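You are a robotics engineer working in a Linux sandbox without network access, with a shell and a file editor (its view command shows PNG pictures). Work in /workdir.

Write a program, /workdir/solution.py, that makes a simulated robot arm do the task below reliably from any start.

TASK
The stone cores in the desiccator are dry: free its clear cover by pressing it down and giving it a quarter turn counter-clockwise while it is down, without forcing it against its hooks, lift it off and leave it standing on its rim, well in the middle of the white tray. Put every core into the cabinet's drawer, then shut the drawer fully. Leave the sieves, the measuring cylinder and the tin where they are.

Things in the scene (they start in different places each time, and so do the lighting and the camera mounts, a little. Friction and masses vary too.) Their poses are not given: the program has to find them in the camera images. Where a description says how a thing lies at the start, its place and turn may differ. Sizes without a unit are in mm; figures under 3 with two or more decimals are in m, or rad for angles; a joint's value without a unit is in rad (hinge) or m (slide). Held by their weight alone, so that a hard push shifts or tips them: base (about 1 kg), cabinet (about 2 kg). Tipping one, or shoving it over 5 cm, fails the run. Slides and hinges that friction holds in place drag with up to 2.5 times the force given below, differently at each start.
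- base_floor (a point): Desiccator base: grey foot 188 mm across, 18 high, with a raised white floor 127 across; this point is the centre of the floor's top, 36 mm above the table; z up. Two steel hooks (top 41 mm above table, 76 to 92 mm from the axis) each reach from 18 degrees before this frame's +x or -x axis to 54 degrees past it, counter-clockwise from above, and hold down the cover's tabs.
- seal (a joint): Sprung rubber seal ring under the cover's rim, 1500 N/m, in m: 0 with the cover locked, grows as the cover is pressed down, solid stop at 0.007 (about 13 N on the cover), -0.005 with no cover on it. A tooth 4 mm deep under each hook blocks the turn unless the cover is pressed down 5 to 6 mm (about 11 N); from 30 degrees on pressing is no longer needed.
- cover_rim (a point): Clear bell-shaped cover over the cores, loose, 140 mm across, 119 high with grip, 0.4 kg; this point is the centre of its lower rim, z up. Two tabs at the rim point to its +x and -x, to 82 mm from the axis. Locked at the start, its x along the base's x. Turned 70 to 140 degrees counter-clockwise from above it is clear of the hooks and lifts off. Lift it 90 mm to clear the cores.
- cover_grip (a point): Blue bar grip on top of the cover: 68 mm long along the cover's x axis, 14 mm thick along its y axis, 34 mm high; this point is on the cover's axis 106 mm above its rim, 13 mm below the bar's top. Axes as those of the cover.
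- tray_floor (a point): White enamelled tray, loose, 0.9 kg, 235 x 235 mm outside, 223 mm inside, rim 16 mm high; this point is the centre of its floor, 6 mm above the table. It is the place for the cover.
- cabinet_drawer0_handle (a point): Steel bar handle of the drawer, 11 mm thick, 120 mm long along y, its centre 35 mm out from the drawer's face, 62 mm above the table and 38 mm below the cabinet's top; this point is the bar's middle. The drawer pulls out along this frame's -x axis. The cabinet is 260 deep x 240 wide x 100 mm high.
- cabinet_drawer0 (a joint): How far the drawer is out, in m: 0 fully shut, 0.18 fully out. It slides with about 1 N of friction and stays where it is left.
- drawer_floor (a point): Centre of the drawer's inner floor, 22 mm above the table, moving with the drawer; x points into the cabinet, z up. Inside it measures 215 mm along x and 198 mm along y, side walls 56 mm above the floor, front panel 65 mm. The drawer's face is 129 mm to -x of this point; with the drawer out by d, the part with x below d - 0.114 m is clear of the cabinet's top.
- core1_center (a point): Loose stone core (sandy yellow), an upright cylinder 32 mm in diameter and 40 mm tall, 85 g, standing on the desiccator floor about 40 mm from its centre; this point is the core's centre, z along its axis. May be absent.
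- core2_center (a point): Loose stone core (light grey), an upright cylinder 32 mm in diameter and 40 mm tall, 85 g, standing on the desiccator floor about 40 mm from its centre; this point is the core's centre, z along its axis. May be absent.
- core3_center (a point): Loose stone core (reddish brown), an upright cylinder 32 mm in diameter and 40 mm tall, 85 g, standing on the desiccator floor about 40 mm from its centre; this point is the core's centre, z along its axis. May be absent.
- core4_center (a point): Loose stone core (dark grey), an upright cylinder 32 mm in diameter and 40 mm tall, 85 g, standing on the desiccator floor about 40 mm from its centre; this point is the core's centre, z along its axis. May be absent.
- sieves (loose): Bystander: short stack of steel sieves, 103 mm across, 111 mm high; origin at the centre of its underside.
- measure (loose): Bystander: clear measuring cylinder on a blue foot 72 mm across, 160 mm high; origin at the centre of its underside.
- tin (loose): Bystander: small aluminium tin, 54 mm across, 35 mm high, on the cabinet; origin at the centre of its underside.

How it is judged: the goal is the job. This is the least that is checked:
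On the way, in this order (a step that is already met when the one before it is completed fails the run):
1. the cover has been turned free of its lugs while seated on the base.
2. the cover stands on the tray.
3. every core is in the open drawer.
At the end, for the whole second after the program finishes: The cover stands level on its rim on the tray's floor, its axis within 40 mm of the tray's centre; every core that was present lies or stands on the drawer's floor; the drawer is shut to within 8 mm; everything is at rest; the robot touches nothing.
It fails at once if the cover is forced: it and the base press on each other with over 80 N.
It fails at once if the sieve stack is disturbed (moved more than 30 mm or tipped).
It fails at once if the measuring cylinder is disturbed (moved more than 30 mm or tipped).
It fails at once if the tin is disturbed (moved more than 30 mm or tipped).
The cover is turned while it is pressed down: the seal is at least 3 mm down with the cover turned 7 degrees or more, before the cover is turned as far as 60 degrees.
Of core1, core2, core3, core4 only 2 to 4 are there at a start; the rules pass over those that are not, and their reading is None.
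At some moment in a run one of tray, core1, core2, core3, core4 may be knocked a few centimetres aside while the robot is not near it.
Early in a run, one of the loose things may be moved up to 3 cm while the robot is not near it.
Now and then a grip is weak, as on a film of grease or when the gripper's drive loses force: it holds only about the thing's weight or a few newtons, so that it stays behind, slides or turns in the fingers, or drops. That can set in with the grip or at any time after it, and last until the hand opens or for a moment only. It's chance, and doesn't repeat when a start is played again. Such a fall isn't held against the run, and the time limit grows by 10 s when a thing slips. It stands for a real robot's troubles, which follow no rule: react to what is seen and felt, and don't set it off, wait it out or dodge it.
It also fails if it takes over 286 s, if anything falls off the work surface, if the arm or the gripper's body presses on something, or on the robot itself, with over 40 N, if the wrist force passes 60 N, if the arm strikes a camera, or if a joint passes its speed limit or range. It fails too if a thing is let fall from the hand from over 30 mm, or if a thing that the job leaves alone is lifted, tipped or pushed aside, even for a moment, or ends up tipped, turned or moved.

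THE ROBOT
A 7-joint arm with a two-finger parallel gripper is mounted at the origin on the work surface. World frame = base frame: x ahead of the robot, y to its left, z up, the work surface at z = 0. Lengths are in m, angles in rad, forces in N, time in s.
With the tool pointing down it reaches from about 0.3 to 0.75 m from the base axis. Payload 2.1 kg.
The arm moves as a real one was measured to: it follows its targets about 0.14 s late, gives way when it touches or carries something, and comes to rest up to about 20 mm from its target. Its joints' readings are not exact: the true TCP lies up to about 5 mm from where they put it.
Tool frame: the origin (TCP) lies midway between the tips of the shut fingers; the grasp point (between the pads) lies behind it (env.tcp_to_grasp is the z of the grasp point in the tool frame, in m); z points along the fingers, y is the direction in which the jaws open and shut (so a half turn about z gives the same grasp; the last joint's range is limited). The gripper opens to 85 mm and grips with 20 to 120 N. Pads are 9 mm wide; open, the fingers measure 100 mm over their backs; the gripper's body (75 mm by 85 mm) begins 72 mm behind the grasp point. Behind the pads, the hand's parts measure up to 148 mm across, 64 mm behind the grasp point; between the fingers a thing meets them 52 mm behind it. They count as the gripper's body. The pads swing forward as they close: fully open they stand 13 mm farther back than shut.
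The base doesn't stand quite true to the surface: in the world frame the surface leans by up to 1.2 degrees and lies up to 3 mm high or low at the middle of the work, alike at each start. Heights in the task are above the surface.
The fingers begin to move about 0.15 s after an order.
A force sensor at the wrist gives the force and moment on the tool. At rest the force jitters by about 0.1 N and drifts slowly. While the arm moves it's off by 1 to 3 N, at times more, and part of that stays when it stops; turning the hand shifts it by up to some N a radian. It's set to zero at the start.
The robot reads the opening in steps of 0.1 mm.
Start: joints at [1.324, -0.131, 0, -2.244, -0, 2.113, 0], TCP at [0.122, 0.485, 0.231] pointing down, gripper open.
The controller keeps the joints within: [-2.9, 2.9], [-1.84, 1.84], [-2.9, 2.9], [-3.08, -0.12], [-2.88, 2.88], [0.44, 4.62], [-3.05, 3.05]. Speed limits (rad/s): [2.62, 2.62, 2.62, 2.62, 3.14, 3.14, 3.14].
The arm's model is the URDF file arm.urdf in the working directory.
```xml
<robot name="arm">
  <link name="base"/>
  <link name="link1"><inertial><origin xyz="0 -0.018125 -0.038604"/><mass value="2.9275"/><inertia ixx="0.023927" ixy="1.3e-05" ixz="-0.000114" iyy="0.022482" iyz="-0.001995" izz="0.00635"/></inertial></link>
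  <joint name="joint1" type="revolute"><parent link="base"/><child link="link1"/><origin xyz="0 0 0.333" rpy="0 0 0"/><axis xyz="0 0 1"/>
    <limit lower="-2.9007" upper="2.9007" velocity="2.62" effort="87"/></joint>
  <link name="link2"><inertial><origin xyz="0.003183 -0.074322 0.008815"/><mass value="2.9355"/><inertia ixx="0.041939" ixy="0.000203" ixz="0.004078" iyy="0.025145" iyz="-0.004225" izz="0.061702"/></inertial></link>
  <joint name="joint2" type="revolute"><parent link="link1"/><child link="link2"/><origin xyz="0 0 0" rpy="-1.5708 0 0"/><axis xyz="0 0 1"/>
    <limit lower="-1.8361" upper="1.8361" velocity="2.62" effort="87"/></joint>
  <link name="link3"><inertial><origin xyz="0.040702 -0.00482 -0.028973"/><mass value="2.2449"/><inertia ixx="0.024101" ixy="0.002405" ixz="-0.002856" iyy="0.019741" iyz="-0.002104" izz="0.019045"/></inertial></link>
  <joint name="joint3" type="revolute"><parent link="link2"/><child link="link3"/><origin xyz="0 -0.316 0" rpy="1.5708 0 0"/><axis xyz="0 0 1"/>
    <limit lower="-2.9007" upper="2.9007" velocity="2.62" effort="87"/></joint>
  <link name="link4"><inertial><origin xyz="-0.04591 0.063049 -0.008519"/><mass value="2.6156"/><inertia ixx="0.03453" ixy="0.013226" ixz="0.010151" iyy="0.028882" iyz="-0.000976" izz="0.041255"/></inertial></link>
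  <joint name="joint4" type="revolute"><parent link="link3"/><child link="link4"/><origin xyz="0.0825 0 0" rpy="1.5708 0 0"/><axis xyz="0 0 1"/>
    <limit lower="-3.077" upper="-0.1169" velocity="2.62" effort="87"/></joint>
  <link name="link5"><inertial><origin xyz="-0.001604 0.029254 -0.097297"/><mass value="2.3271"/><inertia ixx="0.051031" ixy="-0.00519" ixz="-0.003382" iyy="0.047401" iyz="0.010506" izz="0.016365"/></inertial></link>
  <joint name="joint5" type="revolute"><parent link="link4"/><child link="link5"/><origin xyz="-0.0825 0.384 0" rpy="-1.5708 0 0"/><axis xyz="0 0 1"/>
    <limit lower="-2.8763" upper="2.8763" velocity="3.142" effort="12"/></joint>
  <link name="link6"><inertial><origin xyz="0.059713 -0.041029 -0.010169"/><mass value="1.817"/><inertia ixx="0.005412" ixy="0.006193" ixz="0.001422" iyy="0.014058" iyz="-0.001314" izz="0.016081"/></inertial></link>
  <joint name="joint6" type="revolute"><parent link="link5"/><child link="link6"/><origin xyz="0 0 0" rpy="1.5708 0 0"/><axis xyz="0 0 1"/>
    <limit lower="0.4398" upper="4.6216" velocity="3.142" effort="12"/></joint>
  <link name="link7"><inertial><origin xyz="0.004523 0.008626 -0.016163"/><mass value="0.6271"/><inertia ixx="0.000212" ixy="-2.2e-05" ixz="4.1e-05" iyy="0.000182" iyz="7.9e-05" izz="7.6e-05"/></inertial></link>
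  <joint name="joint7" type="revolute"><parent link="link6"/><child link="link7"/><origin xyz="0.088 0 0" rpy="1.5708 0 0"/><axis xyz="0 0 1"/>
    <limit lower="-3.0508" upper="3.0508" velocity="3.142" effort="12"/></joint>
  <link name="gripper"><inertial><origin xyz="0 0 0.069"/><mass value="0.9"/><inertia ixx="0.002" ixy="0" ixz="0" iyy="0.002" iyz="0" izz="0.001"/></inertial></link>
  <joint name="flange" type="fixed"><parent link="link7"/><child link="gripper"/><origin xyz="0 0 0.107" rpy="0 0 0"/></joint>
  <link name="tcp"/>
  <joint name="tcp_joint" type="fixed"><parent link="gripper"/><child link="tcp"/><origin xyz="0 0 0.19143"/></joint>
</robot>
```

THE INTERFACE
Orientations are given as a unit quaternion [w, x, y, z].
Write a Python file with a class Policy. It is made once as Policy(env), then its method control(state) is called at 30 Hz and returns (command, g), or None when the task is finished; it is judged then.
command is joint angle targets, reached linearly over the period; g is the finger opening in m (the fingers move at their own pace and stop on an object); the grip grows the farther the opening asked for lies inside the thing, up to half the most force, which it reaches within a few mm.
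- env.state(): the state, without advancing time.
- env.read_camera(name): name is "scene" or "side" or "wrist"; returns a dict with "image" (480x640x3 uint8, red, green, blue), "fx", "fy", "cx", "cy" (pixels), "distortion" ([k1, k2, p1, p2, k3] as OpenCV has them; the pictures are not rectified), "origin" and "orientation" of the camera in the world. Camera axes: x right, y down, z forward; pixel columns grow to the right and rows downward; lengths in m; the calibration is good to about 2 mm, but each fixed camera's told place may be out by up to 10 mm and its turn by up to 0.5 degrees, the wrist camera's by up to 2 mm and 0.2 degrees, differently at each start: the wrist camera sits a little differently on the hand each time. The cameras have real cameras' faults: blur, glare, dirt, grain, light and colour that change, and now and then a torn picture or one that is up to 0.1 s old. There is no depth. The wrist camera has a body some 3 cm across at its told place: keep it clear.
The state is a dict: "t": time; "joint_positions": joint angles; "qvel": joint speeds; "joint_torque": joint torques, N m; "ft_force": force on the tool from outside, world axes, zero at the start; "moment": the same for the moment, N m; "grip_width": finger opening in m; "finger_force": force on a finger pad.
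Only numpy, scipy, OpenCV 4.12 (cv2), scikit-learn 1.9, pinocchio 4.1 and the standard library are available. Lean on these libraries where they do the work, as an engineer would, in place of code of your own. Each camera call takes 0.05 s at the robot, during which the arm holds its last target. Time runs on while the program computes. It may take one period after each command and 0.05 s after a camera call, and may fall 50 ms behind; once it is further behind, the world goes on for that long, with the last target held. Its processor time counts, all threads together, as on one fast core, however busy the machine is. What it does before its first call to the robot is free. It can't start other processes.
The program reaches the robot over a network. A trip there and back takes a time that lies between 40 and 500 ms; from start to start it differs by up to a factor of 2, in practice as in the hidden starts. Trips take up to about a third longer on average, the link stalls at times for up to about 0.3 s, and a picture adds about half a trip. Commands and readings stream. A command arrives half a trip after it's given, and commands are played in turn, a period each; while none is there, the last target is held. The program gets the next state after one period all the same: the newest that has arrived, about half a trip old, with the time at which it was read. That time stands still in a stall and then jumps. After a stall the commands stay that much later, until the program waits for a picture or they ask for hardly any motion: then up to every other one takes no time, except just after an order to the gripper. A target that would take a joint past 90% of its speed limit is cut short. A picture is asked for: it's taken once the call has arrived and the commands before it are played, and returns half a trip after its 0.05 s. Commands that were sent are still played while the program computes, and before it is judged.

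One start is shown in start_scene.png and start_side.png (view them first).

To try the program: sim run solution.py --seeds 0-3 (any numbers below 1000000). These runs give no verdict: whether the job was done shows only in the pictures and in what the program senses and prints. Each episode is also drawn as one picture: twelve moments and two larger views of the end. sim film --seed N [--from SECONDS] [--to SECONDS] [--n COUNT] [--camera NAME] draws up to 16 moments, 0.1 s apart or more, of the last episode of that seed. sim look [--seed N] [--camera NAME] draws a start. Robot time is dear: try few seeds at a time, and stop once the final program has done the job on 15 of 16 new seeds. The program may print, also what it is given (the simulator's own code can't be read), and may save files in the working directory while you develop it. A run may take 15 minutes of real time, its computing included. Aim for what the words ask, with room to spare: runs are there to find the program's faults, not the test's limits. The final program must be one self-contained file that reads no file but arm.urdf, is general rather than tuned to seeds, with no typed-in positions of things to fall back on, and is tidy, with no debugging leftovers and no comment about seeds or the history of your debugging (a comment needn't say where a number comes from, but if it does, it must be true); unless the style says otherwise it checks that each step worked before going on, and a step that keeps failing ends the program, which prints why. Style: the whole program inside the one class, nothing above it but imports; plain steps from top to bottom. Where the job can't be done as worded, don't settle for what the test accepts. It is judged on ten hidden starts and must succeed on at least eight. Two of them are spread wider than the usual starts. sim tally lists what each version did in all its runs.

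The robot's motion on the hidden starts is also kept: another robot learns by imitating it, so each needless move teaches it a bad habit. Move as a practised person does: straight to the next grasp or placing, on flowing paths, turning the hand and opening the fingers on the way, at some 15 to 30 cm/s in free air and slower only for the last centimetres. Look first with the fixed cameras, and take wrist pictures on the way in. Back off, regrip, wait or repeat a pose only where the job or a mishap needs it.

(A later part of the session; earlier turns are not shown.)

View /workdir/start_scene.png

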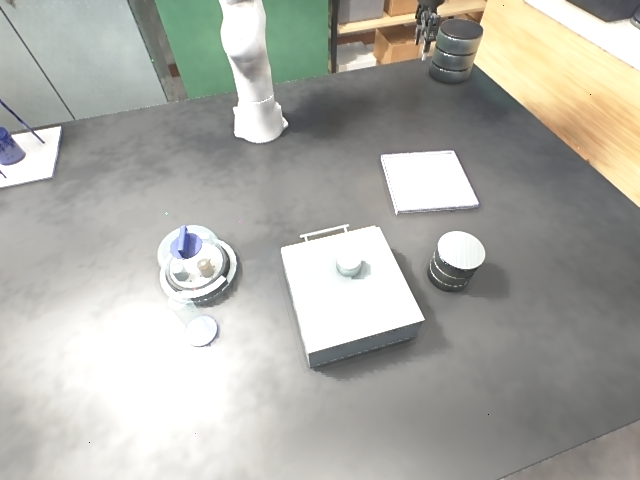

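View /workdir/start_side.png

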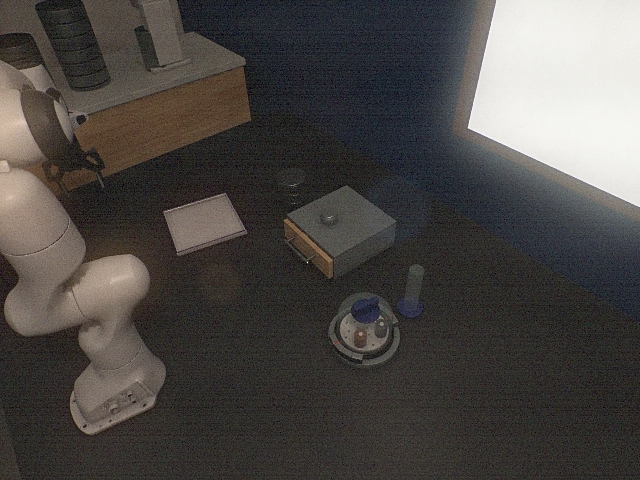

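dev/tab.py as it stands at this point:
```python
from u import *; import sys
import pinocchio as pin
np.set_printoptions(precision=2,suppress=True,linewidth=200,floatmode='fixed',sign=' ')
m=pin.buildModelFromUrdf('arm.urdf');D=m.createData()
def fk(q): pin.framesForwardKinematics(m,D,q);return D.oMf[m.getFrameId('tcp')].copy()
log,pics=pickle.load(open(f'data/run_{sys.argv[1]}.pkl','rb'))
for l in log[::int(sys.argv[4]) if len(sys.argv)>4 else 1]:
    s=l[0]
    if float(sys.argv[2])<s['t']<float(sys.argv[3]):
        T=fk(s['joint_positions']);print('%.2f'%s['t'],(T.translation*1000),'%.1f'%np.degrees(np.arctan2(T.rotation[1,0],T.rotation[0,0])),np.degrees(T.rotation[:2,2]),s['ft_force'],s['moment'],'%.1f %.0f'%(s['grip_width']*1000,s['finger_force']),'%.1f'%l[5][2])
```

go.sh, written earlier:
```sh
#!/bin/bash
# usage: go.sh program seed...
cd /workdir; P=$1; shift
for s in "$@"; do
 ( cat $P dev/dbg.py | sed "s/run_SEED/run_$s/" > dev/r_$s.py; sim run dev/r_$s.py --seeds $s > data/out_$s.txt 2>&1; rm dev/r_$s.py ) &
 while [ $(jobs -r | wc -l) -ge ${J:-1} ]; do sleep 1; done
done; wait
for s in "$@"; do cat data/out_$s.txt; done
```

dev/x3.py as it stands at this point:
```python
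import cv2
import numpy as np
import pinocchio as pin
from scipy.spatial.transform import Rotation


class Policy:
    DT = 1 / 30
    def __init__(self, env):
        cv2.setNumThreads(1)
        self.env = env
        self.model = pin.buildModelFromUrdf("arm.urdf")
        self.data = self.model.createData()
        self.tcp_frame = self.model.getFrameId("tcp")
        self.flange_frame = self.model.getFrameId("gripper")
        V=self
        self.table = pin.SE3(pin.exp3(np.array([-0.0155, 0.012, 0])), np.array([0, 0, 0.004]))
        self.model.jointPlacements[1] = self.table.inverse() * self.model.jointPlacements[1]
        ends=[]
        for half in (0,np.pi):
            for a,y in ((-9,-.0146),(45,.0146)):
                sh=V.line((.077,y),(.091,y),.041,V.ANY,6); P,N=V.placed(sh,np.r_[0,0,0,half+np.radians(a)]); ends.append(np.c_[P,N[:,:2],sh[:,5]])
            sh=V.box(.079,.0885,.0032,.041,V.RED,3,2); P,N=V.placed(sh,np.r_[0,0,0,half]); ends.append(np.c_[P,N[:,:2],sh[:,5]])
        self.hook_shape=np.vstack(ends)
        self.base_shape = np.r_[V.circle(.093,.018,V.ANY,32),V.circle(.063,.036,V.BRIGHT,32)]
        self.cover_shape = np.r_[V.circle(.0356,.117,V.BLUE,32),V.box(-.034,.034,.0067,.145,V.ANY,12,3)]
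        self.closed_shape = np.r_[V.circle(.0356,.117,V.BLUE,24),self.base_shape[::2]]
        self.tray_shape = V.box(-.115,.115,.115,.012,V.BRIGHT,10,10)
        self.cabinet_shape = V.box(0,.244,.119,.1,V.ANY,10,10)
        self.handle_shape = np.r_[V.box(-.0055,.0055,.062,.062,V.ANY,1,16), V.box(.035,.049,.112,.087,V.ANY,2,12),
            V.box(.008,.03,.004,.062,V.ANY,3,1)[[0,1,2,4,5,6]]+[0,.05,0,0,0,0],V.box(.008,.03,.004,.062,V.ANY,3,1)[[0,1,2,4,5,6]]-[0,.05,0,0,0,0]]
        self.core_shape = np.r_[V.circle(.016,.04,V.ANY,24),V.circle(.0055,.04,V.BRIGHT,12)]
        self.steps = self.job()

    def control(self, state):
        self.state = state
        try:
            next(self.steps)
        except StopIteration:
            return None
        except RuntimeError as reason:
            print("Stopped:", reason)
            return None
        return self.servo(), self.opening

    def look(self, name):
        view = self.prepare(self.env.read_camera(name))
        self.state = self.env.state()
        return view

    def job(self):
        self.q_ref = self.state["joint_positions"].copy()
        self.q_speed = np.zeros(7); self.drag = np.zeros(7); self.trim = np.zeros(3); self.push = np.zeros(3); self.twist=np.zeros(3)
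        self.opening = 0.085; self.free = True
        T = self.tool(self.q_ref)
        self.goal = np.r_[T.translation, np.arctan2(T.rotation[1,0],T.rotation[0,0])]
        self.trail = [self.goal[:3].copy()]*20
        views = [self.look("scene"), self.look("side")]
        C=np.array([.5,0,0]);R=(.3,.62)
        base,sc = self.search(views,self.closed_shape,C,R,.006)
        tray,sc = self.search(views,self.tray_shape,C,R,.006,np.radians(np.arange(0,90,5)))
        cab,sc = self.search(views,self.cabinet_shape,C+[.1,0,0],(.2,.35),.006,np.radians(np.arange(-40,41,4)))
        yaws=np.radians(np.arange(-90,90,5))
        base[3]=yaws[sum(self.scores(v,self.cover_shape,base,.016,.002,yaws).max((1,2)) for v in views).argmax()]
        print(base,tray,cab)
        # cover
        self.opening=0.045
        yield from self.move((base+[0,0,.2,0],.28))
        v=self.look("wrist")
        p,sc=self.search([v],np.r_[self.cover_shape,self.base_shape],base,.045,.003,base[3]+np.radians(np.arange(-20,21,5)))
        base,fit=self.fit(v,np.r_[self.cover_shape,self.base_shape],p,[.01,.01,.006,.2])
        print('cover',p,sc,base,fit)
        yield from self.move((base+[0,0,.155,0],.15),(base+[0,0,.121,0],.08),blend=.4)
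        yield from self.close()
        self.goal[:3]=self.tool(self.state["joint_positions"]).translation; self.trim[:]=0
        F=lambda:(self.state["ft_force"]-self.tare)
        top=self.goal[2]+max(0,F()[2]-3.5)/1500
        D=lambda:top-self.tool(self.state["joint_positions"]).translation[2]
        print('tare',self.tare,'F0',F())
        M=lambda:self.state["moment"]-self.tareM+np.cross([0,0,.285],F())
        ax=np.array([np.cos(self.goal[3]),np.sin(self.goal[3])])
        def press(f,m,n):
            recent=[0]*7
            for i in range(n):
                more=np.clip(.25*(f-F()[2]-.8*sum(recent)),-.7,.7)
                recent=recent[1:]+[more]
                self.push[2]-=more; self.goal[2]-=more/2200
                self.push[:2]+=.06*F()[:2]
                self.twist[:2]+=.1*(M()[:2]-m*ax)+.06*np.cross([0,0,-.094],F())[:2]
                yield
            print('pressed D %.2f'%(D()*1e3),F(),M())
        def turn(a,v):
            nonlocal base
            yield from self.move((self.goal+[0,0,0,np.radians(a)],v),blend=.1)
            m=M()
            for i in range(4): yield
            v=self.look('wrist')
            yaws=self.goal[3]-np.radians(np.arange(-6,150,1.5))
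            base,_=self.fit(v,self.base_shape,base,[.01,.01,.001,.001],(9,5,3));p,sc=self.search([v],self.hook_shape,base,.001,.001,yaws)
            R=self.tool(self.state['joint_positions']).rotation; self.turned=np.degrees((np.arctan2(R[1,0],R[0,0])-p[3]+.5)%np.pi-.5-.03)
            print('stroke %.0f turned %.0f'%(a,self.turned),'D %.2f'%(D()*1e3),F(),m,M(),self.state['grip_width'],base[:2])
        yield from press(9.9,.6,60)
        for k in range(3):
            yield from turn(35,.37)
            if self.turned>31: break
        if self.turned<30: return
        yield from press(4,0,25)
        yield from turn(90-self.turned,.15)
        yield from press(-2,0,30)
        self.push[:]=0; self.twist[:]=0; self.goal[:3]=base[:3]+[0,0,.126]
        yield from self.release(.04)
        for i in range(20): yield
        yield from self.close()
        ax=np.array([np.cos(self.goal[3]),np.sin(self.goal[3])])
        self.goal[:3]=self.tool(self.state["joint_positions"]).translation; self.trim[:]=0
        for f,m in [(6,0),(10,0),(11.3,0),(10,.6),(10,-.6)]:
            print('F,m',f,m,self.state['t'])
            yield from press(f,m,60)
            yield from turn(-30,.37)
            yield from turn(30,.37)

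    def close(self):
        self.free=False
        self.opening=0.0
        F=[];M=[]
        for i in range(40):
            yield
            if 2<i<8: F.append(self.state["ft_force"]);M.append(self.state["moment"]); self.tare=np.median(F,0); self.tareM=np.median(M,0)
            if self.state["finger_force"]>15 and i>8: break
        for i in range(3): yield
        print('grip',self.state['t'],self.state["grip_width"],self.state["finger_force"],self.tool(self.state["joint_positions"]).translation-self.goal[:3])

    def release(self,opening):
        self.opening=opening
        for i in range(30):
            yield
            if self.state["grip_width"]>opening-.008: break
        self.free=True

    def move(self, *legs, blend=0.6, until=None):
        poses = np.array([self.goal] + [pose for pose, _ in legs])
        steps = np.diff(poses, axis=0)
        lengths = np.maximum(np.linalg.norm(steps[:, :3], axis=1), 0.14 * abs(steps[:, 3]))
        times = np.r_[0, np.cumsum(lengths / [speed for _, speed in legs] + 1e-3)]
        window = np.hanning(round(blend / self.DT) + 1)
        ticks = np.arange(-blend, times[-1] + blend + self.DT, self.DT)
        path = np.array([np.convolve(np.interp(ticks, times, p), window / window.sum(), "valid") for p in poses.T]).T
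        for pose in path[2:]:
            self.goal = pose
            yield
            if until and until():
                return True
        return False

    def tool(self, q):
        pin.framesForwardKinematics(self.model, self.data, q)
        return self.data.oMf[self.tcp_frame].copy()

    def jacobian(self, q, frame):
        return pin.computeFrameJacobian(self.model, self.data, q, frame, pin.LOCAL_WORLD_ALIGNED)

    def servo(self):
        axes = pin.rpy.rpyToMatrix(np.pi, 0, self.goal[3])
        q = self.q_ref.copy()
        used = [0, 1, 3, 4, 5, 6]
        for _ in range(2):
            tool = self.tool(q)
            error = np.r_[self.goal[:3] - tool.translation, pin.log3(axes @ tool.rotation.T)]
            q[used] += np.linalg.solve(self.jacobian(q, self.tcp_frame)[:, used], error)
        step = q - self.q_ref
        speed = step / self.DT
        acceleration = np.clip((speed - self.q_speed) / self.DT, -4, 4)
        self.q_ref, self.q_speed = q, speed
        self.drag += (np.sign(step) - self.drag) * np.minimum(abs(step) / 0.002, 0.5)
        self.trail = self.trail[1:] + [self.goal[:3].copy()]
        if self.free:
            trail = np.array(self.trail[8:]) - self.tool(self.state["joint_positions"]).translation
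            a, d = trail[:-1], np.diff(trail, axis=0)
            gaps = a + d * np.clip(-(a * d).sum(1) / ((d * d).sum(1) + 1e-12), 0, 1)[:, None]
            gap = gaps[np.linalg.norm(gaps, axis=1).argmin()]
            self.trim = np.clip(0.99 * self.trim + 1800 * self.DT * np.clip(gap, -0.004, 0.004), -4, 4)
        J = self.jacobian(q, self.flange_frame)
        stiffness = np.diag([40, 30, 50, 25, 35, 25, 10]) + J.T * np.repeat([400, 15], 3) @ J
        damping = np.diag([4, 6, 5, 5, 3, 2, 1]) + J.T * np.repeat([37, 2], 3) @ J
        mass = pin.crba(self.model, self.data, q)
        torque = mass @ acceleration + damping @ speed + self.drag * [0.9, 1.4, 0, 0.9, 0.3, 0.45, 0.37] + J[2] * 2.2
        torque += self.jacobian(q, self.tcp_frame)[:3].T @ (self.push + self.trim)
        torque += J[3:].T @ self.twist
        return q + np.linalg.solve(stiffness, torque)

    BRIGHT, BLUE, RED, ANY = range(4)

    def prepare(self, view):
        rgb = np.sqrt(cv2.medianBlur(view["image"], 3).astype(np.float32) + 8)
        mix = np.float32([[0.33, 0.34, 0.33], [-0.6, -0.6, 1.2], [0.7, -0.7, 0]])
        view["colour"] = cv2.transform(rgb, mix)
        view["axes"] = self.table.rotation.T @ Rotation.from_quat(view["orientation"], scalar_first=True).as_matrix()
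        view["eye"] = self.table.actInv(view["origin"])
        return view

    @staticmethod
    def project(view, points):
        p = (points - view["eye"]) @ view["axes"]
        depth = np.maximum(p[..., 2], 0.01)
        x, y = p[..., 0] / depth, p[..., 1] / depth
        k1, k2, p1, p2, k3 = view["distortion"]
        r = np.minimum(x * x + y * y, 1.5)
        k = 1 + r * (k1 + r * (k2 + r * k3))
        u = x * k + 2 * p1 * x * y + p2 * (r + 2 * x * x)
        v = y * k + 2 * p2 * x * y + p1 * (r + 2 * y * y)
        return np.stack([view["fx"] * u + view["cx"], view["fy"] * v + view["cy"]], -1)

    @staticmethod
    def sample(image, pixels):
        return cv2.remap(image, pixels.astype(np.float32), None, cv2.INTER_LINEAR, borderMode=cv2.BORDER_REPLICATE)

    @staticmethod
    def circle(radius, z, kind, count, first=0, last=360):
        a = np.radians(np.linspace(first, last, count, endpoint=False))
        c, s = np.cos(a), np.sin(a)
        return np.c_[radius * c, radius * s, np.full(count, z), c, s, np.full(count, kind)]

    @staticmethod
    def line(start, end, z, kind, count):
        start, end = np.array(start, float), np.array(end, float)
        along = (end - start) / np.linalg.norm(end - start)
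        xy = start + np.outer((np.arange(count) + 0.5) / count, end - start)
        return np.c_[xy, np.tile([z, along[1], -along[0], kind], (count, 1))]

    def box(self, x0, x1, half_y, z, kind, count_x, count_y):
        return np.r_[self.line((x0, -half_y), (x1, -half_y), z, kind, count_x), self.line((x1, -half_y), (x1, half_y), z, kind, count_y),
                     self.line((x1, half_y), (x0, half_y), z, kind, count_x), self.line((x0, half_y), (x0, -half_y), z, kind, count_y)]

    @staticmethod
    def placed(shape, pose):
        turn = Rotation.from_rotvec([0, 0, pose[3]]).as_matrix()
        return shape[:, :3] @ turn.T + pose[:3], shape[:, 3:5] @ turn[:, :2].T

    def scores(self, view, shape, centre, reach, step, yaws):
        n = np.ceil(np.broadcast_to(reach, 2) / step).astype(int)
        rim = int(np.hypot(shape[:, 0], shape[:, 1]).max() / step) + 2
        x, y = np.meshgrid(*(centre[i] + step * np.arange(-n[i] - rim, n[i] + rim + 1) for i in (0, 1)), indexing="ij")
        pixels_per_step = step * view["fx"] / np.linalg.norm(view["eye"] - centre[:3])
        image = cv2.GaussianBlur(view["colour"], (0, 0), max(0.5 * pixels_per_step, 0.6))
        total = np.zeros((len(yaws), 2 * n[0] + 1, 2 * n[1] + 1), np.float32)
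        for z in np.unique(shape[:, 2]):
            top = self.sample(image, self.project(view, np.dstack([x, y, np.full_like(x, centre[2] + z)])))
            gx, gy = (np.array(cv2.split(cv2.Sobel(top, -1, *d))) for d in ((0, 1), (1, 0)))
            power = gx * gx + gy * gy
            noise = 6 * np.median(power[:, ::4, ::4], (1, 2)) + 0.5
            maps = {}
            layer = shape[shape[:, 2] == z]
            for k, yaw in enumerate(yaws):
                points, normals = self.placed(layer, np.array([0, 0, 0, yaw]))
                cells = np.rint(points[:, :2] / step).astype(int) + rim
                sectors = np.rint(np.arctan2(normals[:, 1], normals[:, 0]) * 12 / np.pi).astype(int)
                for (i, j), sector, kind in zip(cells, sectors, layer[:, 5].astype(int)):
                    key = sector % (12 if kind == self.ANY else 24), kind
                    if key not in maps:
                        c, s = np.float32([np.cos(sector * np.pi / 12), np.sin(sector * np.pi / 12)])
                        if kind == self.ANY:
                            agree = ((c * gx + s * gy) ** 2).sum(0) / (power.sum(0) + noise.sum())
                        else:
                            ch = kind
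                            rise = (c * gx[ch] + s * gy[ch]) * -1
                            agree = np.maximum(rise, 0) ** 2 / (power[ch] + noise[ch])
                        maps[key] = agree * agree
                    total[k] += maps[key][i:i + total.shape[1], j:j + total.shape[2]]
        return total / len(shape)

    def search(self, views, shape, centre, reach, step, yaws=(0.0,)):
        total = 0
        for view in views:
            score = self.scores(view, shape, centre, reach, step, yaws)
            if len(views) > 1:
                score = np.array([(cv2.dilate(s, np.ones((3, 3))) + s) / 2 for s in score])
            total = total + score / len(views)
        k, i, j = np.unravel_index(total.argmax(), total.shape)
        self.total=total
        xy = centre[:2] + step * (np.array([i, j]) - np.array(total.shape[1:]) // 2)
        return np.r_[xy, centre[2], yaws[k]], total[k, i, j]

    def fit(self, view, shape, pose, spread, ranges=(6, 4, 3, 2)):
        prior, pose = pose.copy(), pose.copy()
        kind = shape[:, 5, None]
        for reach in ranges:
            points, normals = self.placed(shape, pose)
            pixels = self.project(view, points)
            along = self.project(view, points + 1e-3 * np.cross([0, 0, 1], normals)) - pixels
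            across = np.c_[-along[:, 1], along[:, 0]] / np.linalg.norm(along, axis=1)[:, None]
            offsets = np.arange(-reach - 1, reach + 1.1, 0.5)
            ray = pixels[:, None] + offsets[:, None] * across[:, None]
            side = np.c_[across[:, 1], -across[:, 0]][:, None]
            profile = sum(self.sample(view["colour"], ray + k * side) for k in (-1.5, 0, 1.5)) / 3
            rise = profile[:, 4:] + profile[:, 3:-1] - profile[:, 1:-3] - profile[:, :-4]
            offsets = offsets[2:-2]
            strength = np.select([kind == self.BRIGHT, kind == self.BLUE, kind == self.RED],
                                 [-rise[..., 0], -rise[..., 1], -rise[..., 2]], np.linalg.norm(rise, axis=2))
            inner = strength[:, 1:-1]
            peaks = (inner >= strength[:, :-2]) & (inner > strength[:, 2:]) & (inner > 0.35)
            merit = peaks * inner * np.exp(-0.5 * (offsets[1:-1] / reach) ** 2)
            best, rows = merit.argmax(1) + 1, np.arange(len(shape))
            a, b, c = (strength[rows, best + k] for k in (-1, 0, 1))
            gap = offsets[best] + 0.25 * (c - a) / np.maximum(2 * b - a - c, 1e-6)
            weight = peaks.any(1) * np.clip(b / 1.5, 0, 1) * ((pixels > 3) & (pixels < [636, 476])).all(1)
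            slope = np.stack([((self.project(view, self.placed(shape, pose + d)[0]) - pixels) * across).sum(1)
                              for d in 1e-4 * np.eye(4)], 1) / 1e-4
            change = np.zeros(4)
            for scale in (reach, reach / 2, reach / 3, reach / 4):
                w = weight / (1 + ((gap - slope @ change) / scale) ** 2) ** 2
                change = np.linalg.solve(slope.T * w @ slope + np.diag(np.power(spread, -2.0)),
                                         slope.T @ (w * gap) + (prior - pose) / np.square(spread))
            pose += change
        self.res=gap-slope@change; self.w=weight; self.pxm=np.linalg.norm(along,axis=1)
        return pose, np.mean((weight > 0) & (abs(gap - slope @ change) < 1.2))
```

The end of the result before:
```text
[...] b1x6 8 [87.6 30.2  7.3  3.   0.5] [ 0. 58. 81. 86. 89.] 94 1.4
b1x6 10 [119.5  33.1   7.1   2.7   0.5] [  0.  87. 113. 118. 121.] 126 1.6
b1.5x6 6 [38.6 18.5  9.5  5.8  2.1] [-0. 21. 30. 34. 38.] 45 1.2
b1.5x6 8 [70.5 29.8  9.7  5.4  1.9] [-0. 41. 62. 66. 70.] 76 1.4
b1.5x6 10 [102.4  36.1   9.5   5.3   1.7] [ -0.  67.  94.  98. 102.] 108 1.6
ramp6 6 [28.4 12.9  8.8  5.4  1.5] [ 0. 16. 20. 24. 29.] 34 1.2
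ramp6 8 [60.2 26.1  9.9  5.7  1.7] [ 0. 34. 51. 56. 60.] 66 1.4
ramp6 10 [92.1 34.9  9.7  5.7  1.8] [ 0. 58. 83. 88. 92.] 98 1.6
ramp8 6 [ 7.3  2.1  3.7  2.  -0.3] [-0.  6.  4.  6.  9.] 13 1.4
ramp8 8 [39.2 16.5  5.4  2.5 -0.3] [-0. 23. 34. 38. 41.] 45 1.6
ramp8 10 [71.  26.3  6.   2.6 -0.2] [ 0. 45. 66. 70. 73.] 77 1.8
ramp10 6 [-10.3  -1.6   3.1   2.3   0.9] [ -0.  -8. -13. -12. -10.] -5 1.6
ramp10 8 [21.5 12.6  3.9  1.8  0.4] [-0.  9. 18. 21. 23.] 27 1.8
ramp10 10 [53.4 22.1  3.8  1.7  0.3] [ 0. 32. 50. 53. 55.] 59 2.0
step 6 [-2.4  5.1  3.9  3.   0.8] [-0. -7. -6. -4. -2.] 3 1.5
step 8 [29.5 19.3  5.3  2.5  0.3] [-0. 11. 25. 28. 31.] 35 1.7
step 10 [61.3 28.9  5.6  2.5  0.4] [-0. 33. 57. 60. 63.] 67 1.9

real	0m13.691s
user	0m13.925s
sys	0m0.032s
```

```bash
cd /workdir; python - <<'E'
s=open('dev/x3.py').read()
s=s.replace("self.twist=np.zeros(3)","self.twist=np.zeros(3); self.tilt=np.zeros(3)")
s=s.replace("axes = pin.rpy.rpyToMatrix(np.pi, 0, self.goal[3])","axes = pin.exp3(self.tilt)@pin.rpy.rpyToMatrix(np.pi, 0, self.goal[3])")
s=s.replace("error = np.r_[self.goal[:3] - tool","error = np.r_[self.goal[:3] + np.cross(self.tilt,[0,0,.094]) - tool")
a=s.index("        for f,m in [(6,0)");b=s.index("    def close(self)")
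s=s[:a]+'''        def press2(f,tilt,n):
            recent=[0]*7; t0=self.tilt.copy()
            for i in range(n):
                self.tilt=t0+(tilt-t0)*min(1,i/12)
                more=np.clip(.2*(f-F()[2]-.8*sum(recent)),-.7,.7)
                recent=recent[1:]+[more]
                self.push[2]-=more; self.goal[2]-=more/2200
                yield
        y=self.goal[3]
        for mag,d in [(0,0),(1,0),(2,0),(3.5,0),(2,45),(2,90),(2,135),(2,180)]:
            yield from press2(6,np.radians(mag)*np.array([np.cos(y+np.radians(d)),np.sin(y+np.radians(d)),0]),35)
            for a in (-22,22):
                L=[]
                for _ in self.move((self.goal+[0,0,0,np.radians(a)],.06),blend=.1):
                    yield
                    L.append(np.r_[F(),M()])
                L=np.mean(L[-9:],0)
                print('tilt',mag,d,a,L.round(2),'D %.2f'%(D()*1e3),'mu %.2f'%(abs(L[5])/.067/(L[2]+4)), 'u %.2f'%(np.hypot(*L[3:5])/.067/(L[2]+4)))
            self.look('wrist')

'''+s[b:]
open('dev/x4.py','w').write(s)
E
J=4 dev/go.sh dev/x4.py 7 | grep  -e ran -e tilt -e stroke -e Err -e F,m;  python dev/show.py 7 12 100
```

View /workdir/pics/p.png

```text
seed 7: ran (40.71 s, 0.07 s of it while the program computed)
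    stroke 35 turned 31 D 4.26 [0.9852 0.3534 9.274 ] [ 0.6845  0.0481 -0.458 ] [ 0.4402  0.013  -0.445 ] 0.01139 [ 0.5344 -0.3544]
    stroke 59 turned 92 D 0.84 [1.0354 0.5978 4.686 ] [ 0.1064 -0.02   -0.3588] [-0.0393  0.2108 -0.3468] 0.01139 [ 0.5351 -0.3548]
    tilt 0 0 -22 [-0.1   1.16  6.66  0.12  0.2   0.44] D -1.59 mu 0.62 u 0.33
    tilt 0 0 22 [ 0.56  0.17  6.68  0.13  0.19 -0.42] D -1.58 mu 0.59 u 0.32
    tilt 1 0 -22 [-0.3   0.55  5.79 -0.01 -0.12  0.39] D -2.44 mu 0.60 u 0.19
    tilt 1 0 22 [-0.13  1.24  5.2  -0.22 -0.24 -0.36] D -2.51 mu 0.58 u 0.53
    tilt 2 0 -22 [-0.99  0.6   5.3  -0.1  -0.48  0.41] D -2.69 mu 0.65 u 0.79
    tilt 2 0 22 [-1.81  0.07  5.38 -0.33 -0.52 -0.41] D -2.66 mu 0.66 u 0.98
    tilt 3.5 0 -22 [-0.32  0.21  5.39 -0.13 -0.5   0.41] D -3.98 mu 0.65 u 0.82
    tilt 3.5 0 22 [-0.67 -0.49  4.88 -0.34 -0.6  -0.36] D -3.89 mu 0.61 u 1.15
    tilt 2 45 -22 [-1.15 -1.05  6.2   0.19  0.02  0.44] D -1.82 mu 0.64 u 0.27
    tilt 2 45 22 [-0.42 -0.21  6.62  0.1   0.01 -0.43] D -1.89 mu 0.61 u 0.14
    tilt 2 90 -22 [-0.75 -2.31  6.76  0.4   0.45  0.44] D -1.78 mu 0.61 u 0.83
    tilt 2 90 22 [ 0.77 -0.69  6.01  0.4   0.26 -0.39] D -2.00 mu 0.59 u 0.72
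    tilt 2 135 -22 [ 0.2  -0.56  7.35  0.34  0.6   0.42] D -2.58 mu 0.55 u 0.90
    tilt 2 135 22 [ 0.13  0.48  6.58  0.32  0.34 -0.42] D -2.51 mu 0.59 u 0.65
    tilt 2 180 -22 [-0.02 -0.04  7.05  0.09  0.6   0.42] D -3.23 mu 0.56 u 0.81
    tilt 2 180 22 [ 0.38  0.86  7.05  0.16  0.64 -0.43] D -2.89 mu 0.58 u 0.89
```

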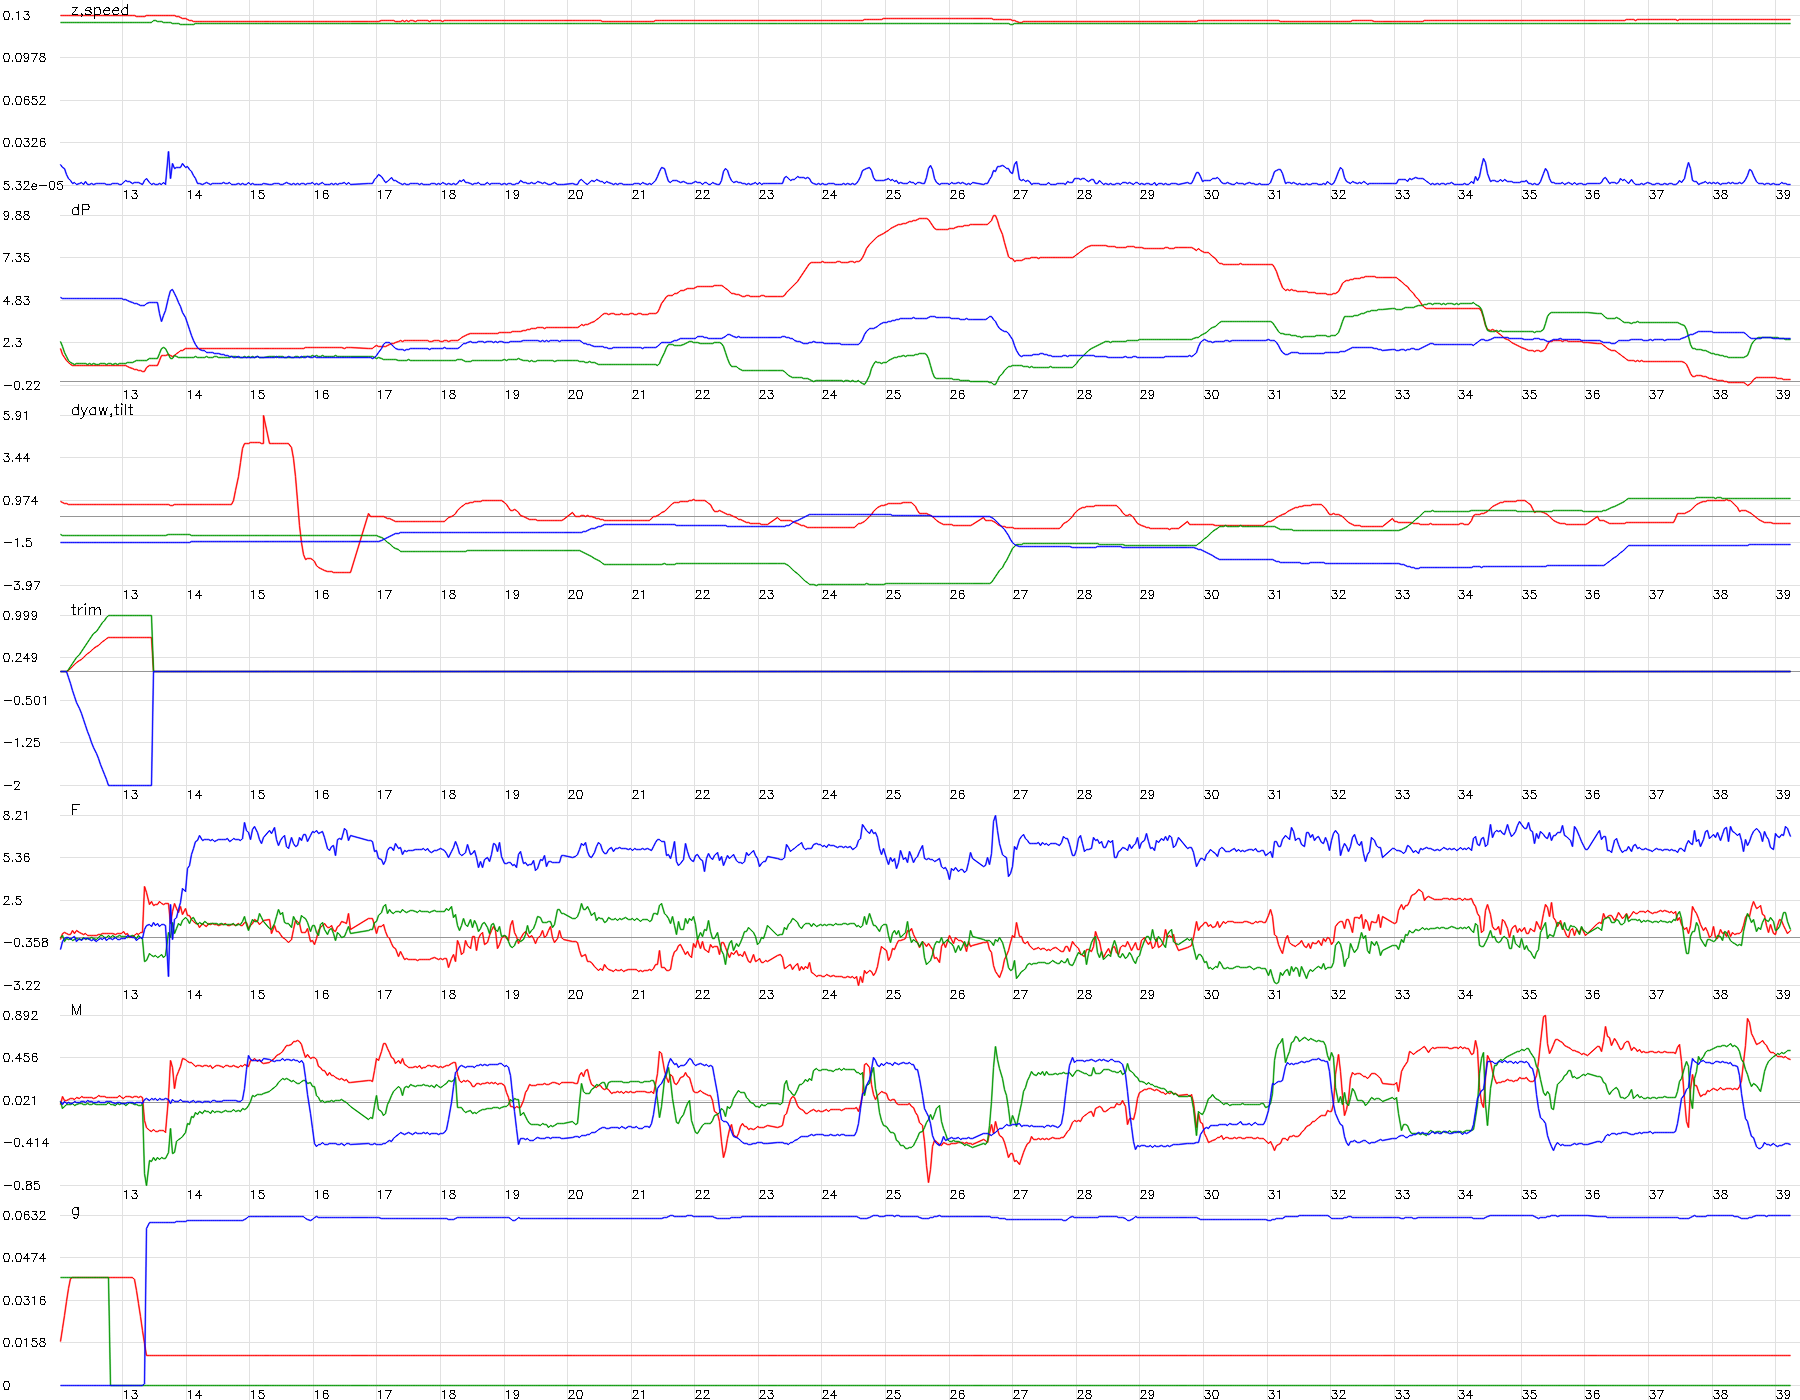

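```bash
cd /workdir; python dev/tab.py 7 7.85 8.7; echo; python dev/tab.py 0 5.9 7; echo;  python dev/tab.py 5 7.6 8.8;echo; python dev/tab.py 2 6 7
```

```text
7.88 [ 537.12 -352.67  119.28] -18.1 [-0.98 -1.16] [-0.65 -0.43  9.80] [ 0.54 -0.17 -0.23] 11.4 62 -9.1
7.91 [ 537.15 -352.67  119.31] -18.1 [-0.98 -1.17] [-0.69 -0.44  9.61] [ 0.54 -0.16 -0.21] 11.4 62 -9.1
7.94 [ 537.16 -352.67  119.31] -18.1 [-0.99 -1.18] [-0.72 -0.45  9.74] [ 0.54 -0.15 -0.22] 11.4 62 -9.1
7.97 [ 537.15 -352.65  119.29] -18.1 [-0.99 -1.19] [-0.81 -0.52  9.85] [ 0.53 -0.18 -0.21] 11.4 62 -9.1
8.01 [ 537.15 -352.66  119.29] -18.1 [-1.00 -1.20] [-0.90 -0.58  9.83] [ 0.55 -0.15 -0.21] 11.4 62 -9.1
8.04 [ 537.11 -352.72  119.30] -18.0 [-1.02 -1.24] [-0.57 -0.21  9.73] [ 0.75 -0.31 -0.26] 11.4 62 -9.1
8.07 [ 537.12 -352.70  119.28] -17.0 [-1.07 -1.31] [-1.33  0.14  9.98] [ 0.64 -0.26 -0.49] 11.4 63 -9.1
8.11 [ 537.28 -352.65  119.33] -15.0 [-1.10 -1.41] [-0.58 -1.14  8.72] [ 0.40 -0.33 -0.50] 11.4 63 -9.1
8.14 [ 537.56 -352.69  119.41] -12.0 [-1.10 -1.49] [-0.96 -0.39  9.47] [ 0.43 -0.37 -0.48] 11.4 63 -9.1
8.18 [ 537.91 -352.67  119.46] -8.4 [-1.06 -1.53] [-1.08 -0.85  7.40] [ 0.50 -0.43 -0.48] 11.4 63 -9.1
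8.21 [ 538.12 -352.64  119.46] -4.3 [-1.03 -1.55] [ 0.38 -0.39  8.59] [ 0.60 -0.47 -0.48] 11.4 63 -9.1
8.24 [ 538.29 -352.65  119.48] 0.2 [-1.01 -1.56] [ 1.01 -1.59  8.83] [ 0.65 -0.43 -0.47] 11.4 63 -9.1
8.28 [ 538.28 -352.64  119.45] 4.9 [-1.01 -1.56] [ 0.73 -1.29  8.84] [ 0.64 -0.36 -0.49] 11.4 63 -9.1
8.31 [ 538.28 -352.65  119.45] 9.2 [-1.01 -1.56] [ 0.35 -0.81  8.55] [ 0.63 -0.29 -0.39] 11.4 63 -9.1
8.34 [ 538.28 -352.67  119.46] 11.7 [-1.01 -1.56] [ 1.07 -0.99  7.96] [ 0.64 -0.32 -0.44] 11.4 63 -9.1
8.38 [ 538.28 -352.65  119.44] 12.9 [-1.01 -1.56] [ 0.41 -0.99  8.05] [ 0.63 -0.29 -0.46] 11.4 63 -8.4
8.53 [ 538.28 -352.65  119.44] 15.0 [-1.01 -1.56] [ 0.32 -0.85  9.17] [ 0.61 -0.29 -0.46] 11.4 63 -7.7
8.56 [ 538.29 -352.65  119.47] 15.1 [-1.01 -1.56] [ 0.61 -0.92  9.15] [ 0.62 -0.31 -0.47] 11.4 63 -7.0
8.59 [ 538.29 -352.65  119.47] 15.3 [-1.01 -1.56] [ 0.51 -0.90  9.45] [ 0.61 -0.29 -0.48] 11.4 63 -6.3
8.62 [ 538.30 -352.66  119.47] 15.4 [-1.00 -1.56] [ 0.50 -1.02  9.36] [ 0.61 -0.28 -0.47] 11.4 63 -5.6
8.66 [ 538.28 -352.65  119.46] 15.4 [-1.01 -1.56] [ 0.60 -1.11  9.06] [ 0.60 -0.29 -0.46] 11.4 63 -5.0
8.69 [ 538.33 -352.66  119.57] 15.5 [-1.00 -1.57] [ 0.41 -1.17  8.45] [ 0.63 -0.26 -0.46] 11.4 63 -4.7

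5.92 [ 472.72  407.89  106.78] -31.4 [-1.06 -0.89] [ 2.87 -2.91  9.99] [ 0.25 -0.37 -0.12] 11.5 62 -8.5
5.96 [ 472.73  407.89  106.78] -31.4 [-1.06 -0.89] [ 2.77 -2.86  9.81] [ 0.25 -0.39 -0.12] 11.5 62 -8.5
5.99 [ 472.72  407.88  106.76] -31.4 [-1.06 -0.89] [ 2.83 -2.83  9.82] [ 0.24 -0.38 -0.12] 11.5 62 -8.5
6.03 [ 472.69  407.95  106.79] -31.0 [-1.05 -0.89] [ 3.04 -2.98 10.48] [ 0.16 -0.46 -0.25] 11.5 62 -8.5
6.06 [ 472.66  407.99  106.80] -29.5 [-1.05 -0.90] [ 3.86 -3.19  9.94] [ 0.08 -0.54 -0.64] 11.5 65 -8.5
6.08 [ 472.66  407.98  106.78] -27.8 [-1.05 -0.90] [ 2.69 -2.67  9.78] [ 0.08 -0.24 -0.71] 11.5 66 -8.5
6.12 [ 472.62  407.95  106.75] -24.8 [-1.05 -0.90] [ 2.06 -3.16 10.28] [-0.01 -0.20 -0.67] 11.5 65 -8.5
6.16 [ 472.56  407.92  106.69] -20.1 [-1.07 -0.91] [ 1.49 -3.27 10.78] [ 0.04 -0.14 -0.66] 11.5 65 -8.5
6.19 [ 472.52  407.89  106.61] -15.9 [-1.07 -0.92] [ 2.16 -4.08 10.80] [ 0.02 -0.14 -0.67] 11.5 65 -8.5
6.22 [ 472.48  407.87  106.57] -11.3 [-1.08 -0.93] [ 1.38 -4.40 10.86] [ 0.03 -0.13 -0.65] 11.5 65 -8.5
6.26 [ 472.45  407.83  106.55] -6.5 [-1.09 -0.93] [ 0.87 -3.83 10.98] [ 0.03 -0.12 -0.56] 11.5 65 -8.5
6.29 [ 472.40  407.81  106.53] -1.5 [-1.10 -0.94] [ 1.00 -3.82 11.42] [ 0.04 -0.10 -0.60] 11.5 65 -8.5
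6.33 [ 472.43  407.76  106.55] 2.6 [-1.10 -0.94] [ 1.32 -2.52 11.76] [ 0.10 -0.02 -0.38] 11.5 63 -8.5
6.36 [ 472.44  407.66  106.52] 4.7 [-1.10 -0.95] [ 2.42 -2.24 10.43] [ 0.05 -0.06 -0.30] 11.5 63 -8.5
6.39 [ 472.43  407.65  106.52] 5.7 [-1.11 -0.95] [ 2.47 -2.09 10.32] [ 0.06 -0.08 -0.52] 11.5 64 -8.5
6.54 [ 472.43  407.65  106.52] 6.9 [-1.11 -0.95] [ 2.14 -2.10 10.45] [ 0.03 -0.06 -0.58] 11.5 65 -8.5
6.58 [ 472.42  407.64  106.52] 7.0 [-1.11 -0.95] [ 2.16 -1.95 10.39] [ 0.05 -0.04 -0.61] 11.5 65 -8.5
6.61 [ 472.40  407.69  106.52] 7.5 [-1.11 -0.95] [ 2.10 -2.20 10.31] [-0.00 -0.11 -0.73] 11.5 66 -8.5
6.64 [ 472.35  407.70  106.51] 9.2 [-1.11 -0.95] [ 2.75 -2.21 10.58] [ 0.01 -0.08 -0.74] 11.5 66 -8.5
6.67 [ 472.37  407.68  106.51] 11.9 [-1.11 -0.95] [ 2.63 -2.07 10.88] [ 0.03 -0.07 -0.62] 11.5 65 -8.5
6.71 [ 472.33  407.70  106.50] 15.4 [-1.11 -0.95] [ 3.77 -1.54 11.62] [ 0.04 -0.04 -0.62] 11.5 65 -8.5
6.74 [ 472.33  407.71  106.51] 19.4 [-1.12 -0.95] [ 2.07 -1.70 10.99] [ 0.03 -0.03 -0.63] 11.5 65 -8.5
6.78 [ 472.30  407.68  106.49] 23.8 [-1.12 -0.96] [ 1.71 -1.59 10.13] [ 0.02 -0.02 -0.59] 11.5 65 -8.5
6.81 [ 472.29  407.65  106.48] 28.5 [-1.12 -0.96] [ 2.46 -2.09 10.31] [ 0.01 -0.01 -0.59] 11.5 65 -8.5
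6.84 [ 472.28  407.63  106.48] 33.4 [-1.13 -0.96] [ 2.71 -1.48 11.54] [ 0.02  0.01 -0.58] 11.5 65 -8.5
6.88 [ 472.26  407.61  106.48] 38.5 [-1.13 -0.96] [ 2.55 -0.97 12.15] [ 0.02  0.02 -0.58] 11.5 65 -8.5
6.91 [ 472.27  407.57  106.48] 42.6 [-1.13 -0.97] [  0.47   0.58  11.41] [ 0.05  0.07 -0.34] 11.5 63 -8.5
6.94 [ 472.29  407.53  106.48] 44.7 [-1.14 -0.97] [ 1.43 -0.13 10.89] [-0.03  0.01 -0.27] 11.5 63 -8.5

7.61 [ 379.84 -294.78  119.10] -14.0 [-0.80 -1.11] [ 1.49  0.09  9.77] [ 0.52 -0.21 -0.10] 11.5 62 -9.2
7.64 [ 379.84 -294.78  119.11] -14.0 [-0.81 -1.12] [ 1.52  0.19  9.66] [ 0.49 -0.21 -0.11] 11.5 62 -9.2
7.67 [ 379.85 -294.78  119.11] -14.0 [-0.81 -1.13] [ 1.44  0.08  9.74] [ 0.49 -0.20 -0.11] 11.5 62 -9.2
7.71 [ 379.85 -294.78  119.11] -14.0 [-0.82 -1.14] [ 1.41 -0.03  9.71] [ 0.50 -0.22 -0.10] 11.5 62 -9.2
7.74 [ 379.84 -294.78  119.10] -14.0 [-0.82 -1.14] [ 1.35  0.16  9.64] [ 0.51 -0.20 -0.10] 11.5 62 -9.2
7.78 [ 379.81 -294.80  119.09] -14.0 [-0.84 -1.16] [ 1.39  0.17  9.88] [ 0.59 -0.27 -0.13] 11.5 62 -9.2
7.81 [ 379.76 -294.88  119.09] -13.2 [-0.90 -1.25] [ 1.45  0.66  9.74] [ 0.70 -0.31 -0.22] 11.5 63 -9.2
7.84 [ 379.80 -294.76  119.06] -11.4 [-0.97 -1.34] [ 0.79 -1.09  9.29] [ 0.29 -0.14 -0.39] 11.5 65 -9.2
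7.88 [ 379.83 -294.73  119.03] -8.7 [-1.02 -1.42] [ 1.37 -1.73  9.68] [ 0.24 -0.07 -0.59] 11.5 70 -9.2
7.91 [ 379.86 -294.79  119.03] -5.4 [-1.02 -1.45] [ 3.21 -1.24  9.52] [ 0.30 -0.15 -0.67] 11.5 75 -9.2
7.94 [ 379.94 -294.84  119.07] -1.5 [-1.01 -1.46] [ 2.78 -0.71  8.63] [ 0.28 -0.15 -0.58] 11.5 74 -9.2
7.97 [ 380.02 -294.89  119.09] 2.8 [-0.99 -1.47] [ 2.12  0.52  9.44] [ 0.36 -0.20 -0.57] 11.5 74 -9.2
8.01 [ 380.08 -294.93  119.12] 7.5 [-0.98 -1.48] [ 2.49  0.19  9.18] [ 0.33 -0.16 -0.56] 11.5 74 -9.2
8.04 [ 380.12 -294.97  119.13] 12.3 [-0.97 -1.48] [ 2.79  1.47  8.88] [ 0.35 -0.18 -0.56] 11.5 73 -9.2
8.07 [ 380.14 -294.99  119.14] 17.0 [-0.97 -1.48] [ 2.58 -0.15  9.35] [ 0.35 -0.13 -0.48] 11.5 73 -9.2
8.11 [ 380.11 -295.04  119.14] 20.0 [-0.97 -1.48] [ 2.34 -0.68  8.73] [ 0.35 -0.09 -0.45] 11.5 71 -9.2
8.14 [ 380.07 -295.01  119.10] 21.6 [-0.97 -1.48] [ 2.38 -0.68  8.40] [ 0.25 -0.13 -0.37] 11.5 69 -9.2
8.31 [ 380.06 -295.00  119.09] 24.2 [-0.97 -1.48] [ 1.44 -0.13  9.11] [ 0.30 -0.08 -0.50] 11.5 70 -9.2
8.34 [ 380.05 -295.00  119.08] 24.4 [-0.97 -1.48] [ 1.37 -0.02  9.14] [ 0.30 -0.07 -0.51] 11.5 70 -9.2
8.38 [ 380.05 -294.99  119.07] 24.7 [-0.97 -1.48] [ 1.64 -0.71  8.62] [ 0.29 -0.10 -0.59] 11.5 71 -9.2
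8.41 [ 380.04 -294.99  119.07] 26.2 [-0.98 -1.48] [ 1.45  0.17  7.96] [ 0.30 -0.09 -0.64] 11.5 73 -9.2
8.44 [ 380.02 -295.00  119.06] 28.7 [-0.98 -1.48] [ 1.31 -0.12  8.98] [ 0.27 -0.04 -0.65] 11.5 74 -9.2
8.47 [ 380.00 -294.99  119.05] 32.0 [-0.98 -1.48] [ 1.89  0.13  9.42] [ 0.27 -0.04 -0.56] 11.5 73 -9.2
8.51 [ 379.99 -294.98  119.03] 35.8 [-0.98 -1.48] [ 0.53  0.09  9.16] [ 0.29 -0.02 -0.47] 11.5 71 -9.2
8.54 [ 380.00 -294.97  119.04] 39.9 [-0.98 -1.48] [ 1.78  1.01  8.85] [ 0.28 -0.03 -0.53] 11.5 72 -9.2
8.57 [ 379.99 -294.98  119.03] 44.2 [-0.98 -1.48] [ 2.91  1.59  9.13] [ 0.22 -0.02 -0.54] 11.5 72 -9.2
8.61 [ 379.99 -294.99  119.04] 48.9 [-0.98 -1.48] [ 1.28  1.43  9.64] [ 0.19 -0.02 -0.50] 11.5 72 -9.2
8.64 [ 379.95 -294.95  118.99] 53.8 [-0.98 -1.48] [ 1.55  1.18  8.81] [ 0.17 -0.01 -0.50] 11.5 72 -9.2
8.68 [ 379.94 -294.96  118.99] 58.6 [-0.99 -1.48] [ 1.91  0.50  7.99] [ 0.18  0.03 -0.42] 11.5 71 -9.2
8.71 [ 379.88 -294.94  118.94] 61.5 [-0.99 -1.47] [ 2.61 -0.82  8.12] [ 0.13 -0.02 -0.29] 11.5 68 -9.2

6.03 [ 480.29  403.87  107.64] -26.8 [-0.86 -1.00] [-0.19  0.83 10.34] [ 0.41 -0.25 -0.09] 11.5 62 -7.9
6.06 [ 480.30  403.86  107.66] -26.8 [-0.85 -1.00] [-0.19  0.73 10.29] [ 0.44 -0.27 -0.09] 11.5 62 -7.9
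6.09 [ 480.29  403.85  107.67] -26.8 [-0.85 -1.02] [-0.19  0.96 10.14] [ 0.46 -0.30 -0.09] 11.5 62 -7.9
6.12 [ 480.35  403.77  107.72] -26.5 [-0.81 -1.07] [-0.51  1.36 10.27] [ 0.72 -0.08 -0.18] 11.5 62 -7.9
6.16 [ 480.28  403.88  107.77] -25.3 [-0.76 -1.13] [ 0.23  1.07  9.85] [ 0.46 -0.29 -0.49] 11.5 63 -7.9
6.19 [ 480.11  403.89  107.76] -23.1 [-0.73 -1.21] [-0.77  0.07 10.02] [ 0.32 -0.14 -0.43] 11.5 63 -7.9
6.22 [ 479.83  403.84  107.71] -20.0 [-0.74 -1.27] [-0.77 -0.08  9.65] [ 0.35 -0.17 -0.48] 11.5 63 -7.9
6.26 [ 479.52  403.80  107.64] -16.3 [-0.77 -1.31] [-0.98 -1.81 10.35] [ 0.39 -0.06 -0.47] 11.5 63 -7.9
6.29 [ 479.36  403.68  107.57] -12.2 [-0.80 -1.33] [-0.23 -0.34  9.80] [ 0.44 -0.00 -0.46] 11.5 63 -7.9
6.33 [ 479.22  403.62  107.53] -7.6 [-0.82 -1.35] [-0.85  0.40  9.90] [ 0.39 -0.03 -0.47] 11.5 63 -7.9
6.36 [ 479.15  403.52  107.51] -2.9 [-0.84 -1.36] [-1.59  1.41 10.05] [ 0.38  0.01 -0.46] 11.5 63 -7.9
6.39 [ 479.06  403.45  107.46] 2.0 [-0.86 -1.38] [-1.11  0.11  8.39] [ 0.41  0.05 -0.46] 11.5 63 -7.9
6.42 [ 479.09  403.29  107.46] 6.1 [-0.87 -1.39] [-0.61  0.01  9.84] [ 0.54  0.20 -0.26] 11.5 62 -7.9
6.46 [ 479.13  403.16  107.44] 8.3 [-0.87 -1.40] [-0.35  0.44 10.61] [ 0.47  0.11 -0.18] 11.5 62 -7.9
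6.49 [ 479.15  403.12  107.44] 9.6 [-0.87 -1.40] [-0.33 -0.02 10.46] [ 0.49  0.10 -0.43] 11.5 63 -7.9
6.62 [ 479.13  403.09  107.45] 11.7 [-0.88 -1.41] [-0.69 -0.53 10.28] [ 0.41  0.07 -0.45] 11.5 63 -7.9
6.67 [ 479.11  403.09  107.42] 12.0 [-0.88 -1.41] [-0.78 -0.39 10.01] [ 0.39  0.09 -0.42] 11.5 63 -7.9
6.70 [ 479.10  403.08  107.41] 12.6 [-0.88 -1.41] [-0.09  0.08  9.63] [ 0.38  0.06 -0.50] 11.5 63 -7.9
6.72 [ 479.10  403.08  107.42] 13.8 [-0.88 -1.41] [ 0.38  0.67  9.73] [ 0.39  0.09 -0.51] 11.5 64 -7.9
6.77 [ 479.05  403.06  107.41] 17.1 [-0.89 -1.42] [  1.10   0.36  10.15] [ 0.38  0.11 -0.47] 11.5 63 -7.9
6.80 [ 479.04  403.04  107.40] 20.6 [-0.89 -1.42] [  1.63   0.63  10.17] [ 0.36  0.12 -0.45] 11.5 63 -7.9
6.83 [ 479.01  403.01  107.40] 24.7 [-0.90 -1.43] [ 1.02 -0.48 10.68] [ 0.35  0.13 -0.44] 11.5 63 -7.9
6.87 [ 479.00  402.97  107.40] 29.1 [-0.90 -1.43] [ 0.65 -0.09 11.75] [ 0.33  0.17 -0.46] 11.5 63 -7.9
6.90 [ 478.95  402.94  107.36] 33.8 [-0.91 -1.44] [-0.51 -0.69 11.34] [ 0.33  0.16 -0.45] 11.5 63 -7.9
6.93 [ 478.90  402.94  107.36] 38.7 [-0.92 -1.44] [ 0.42 -0.10 11.85] [ 0.29  0.16 -0.44] 11.5 63 -7.9
6.97 [ 478.85  402.89  107.33] 43.7 [-0.93 -1.45] [ 0.33 -0.55 10.50] [ 0.26  0.18 -0.45] 11.5 63 -7.9
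```

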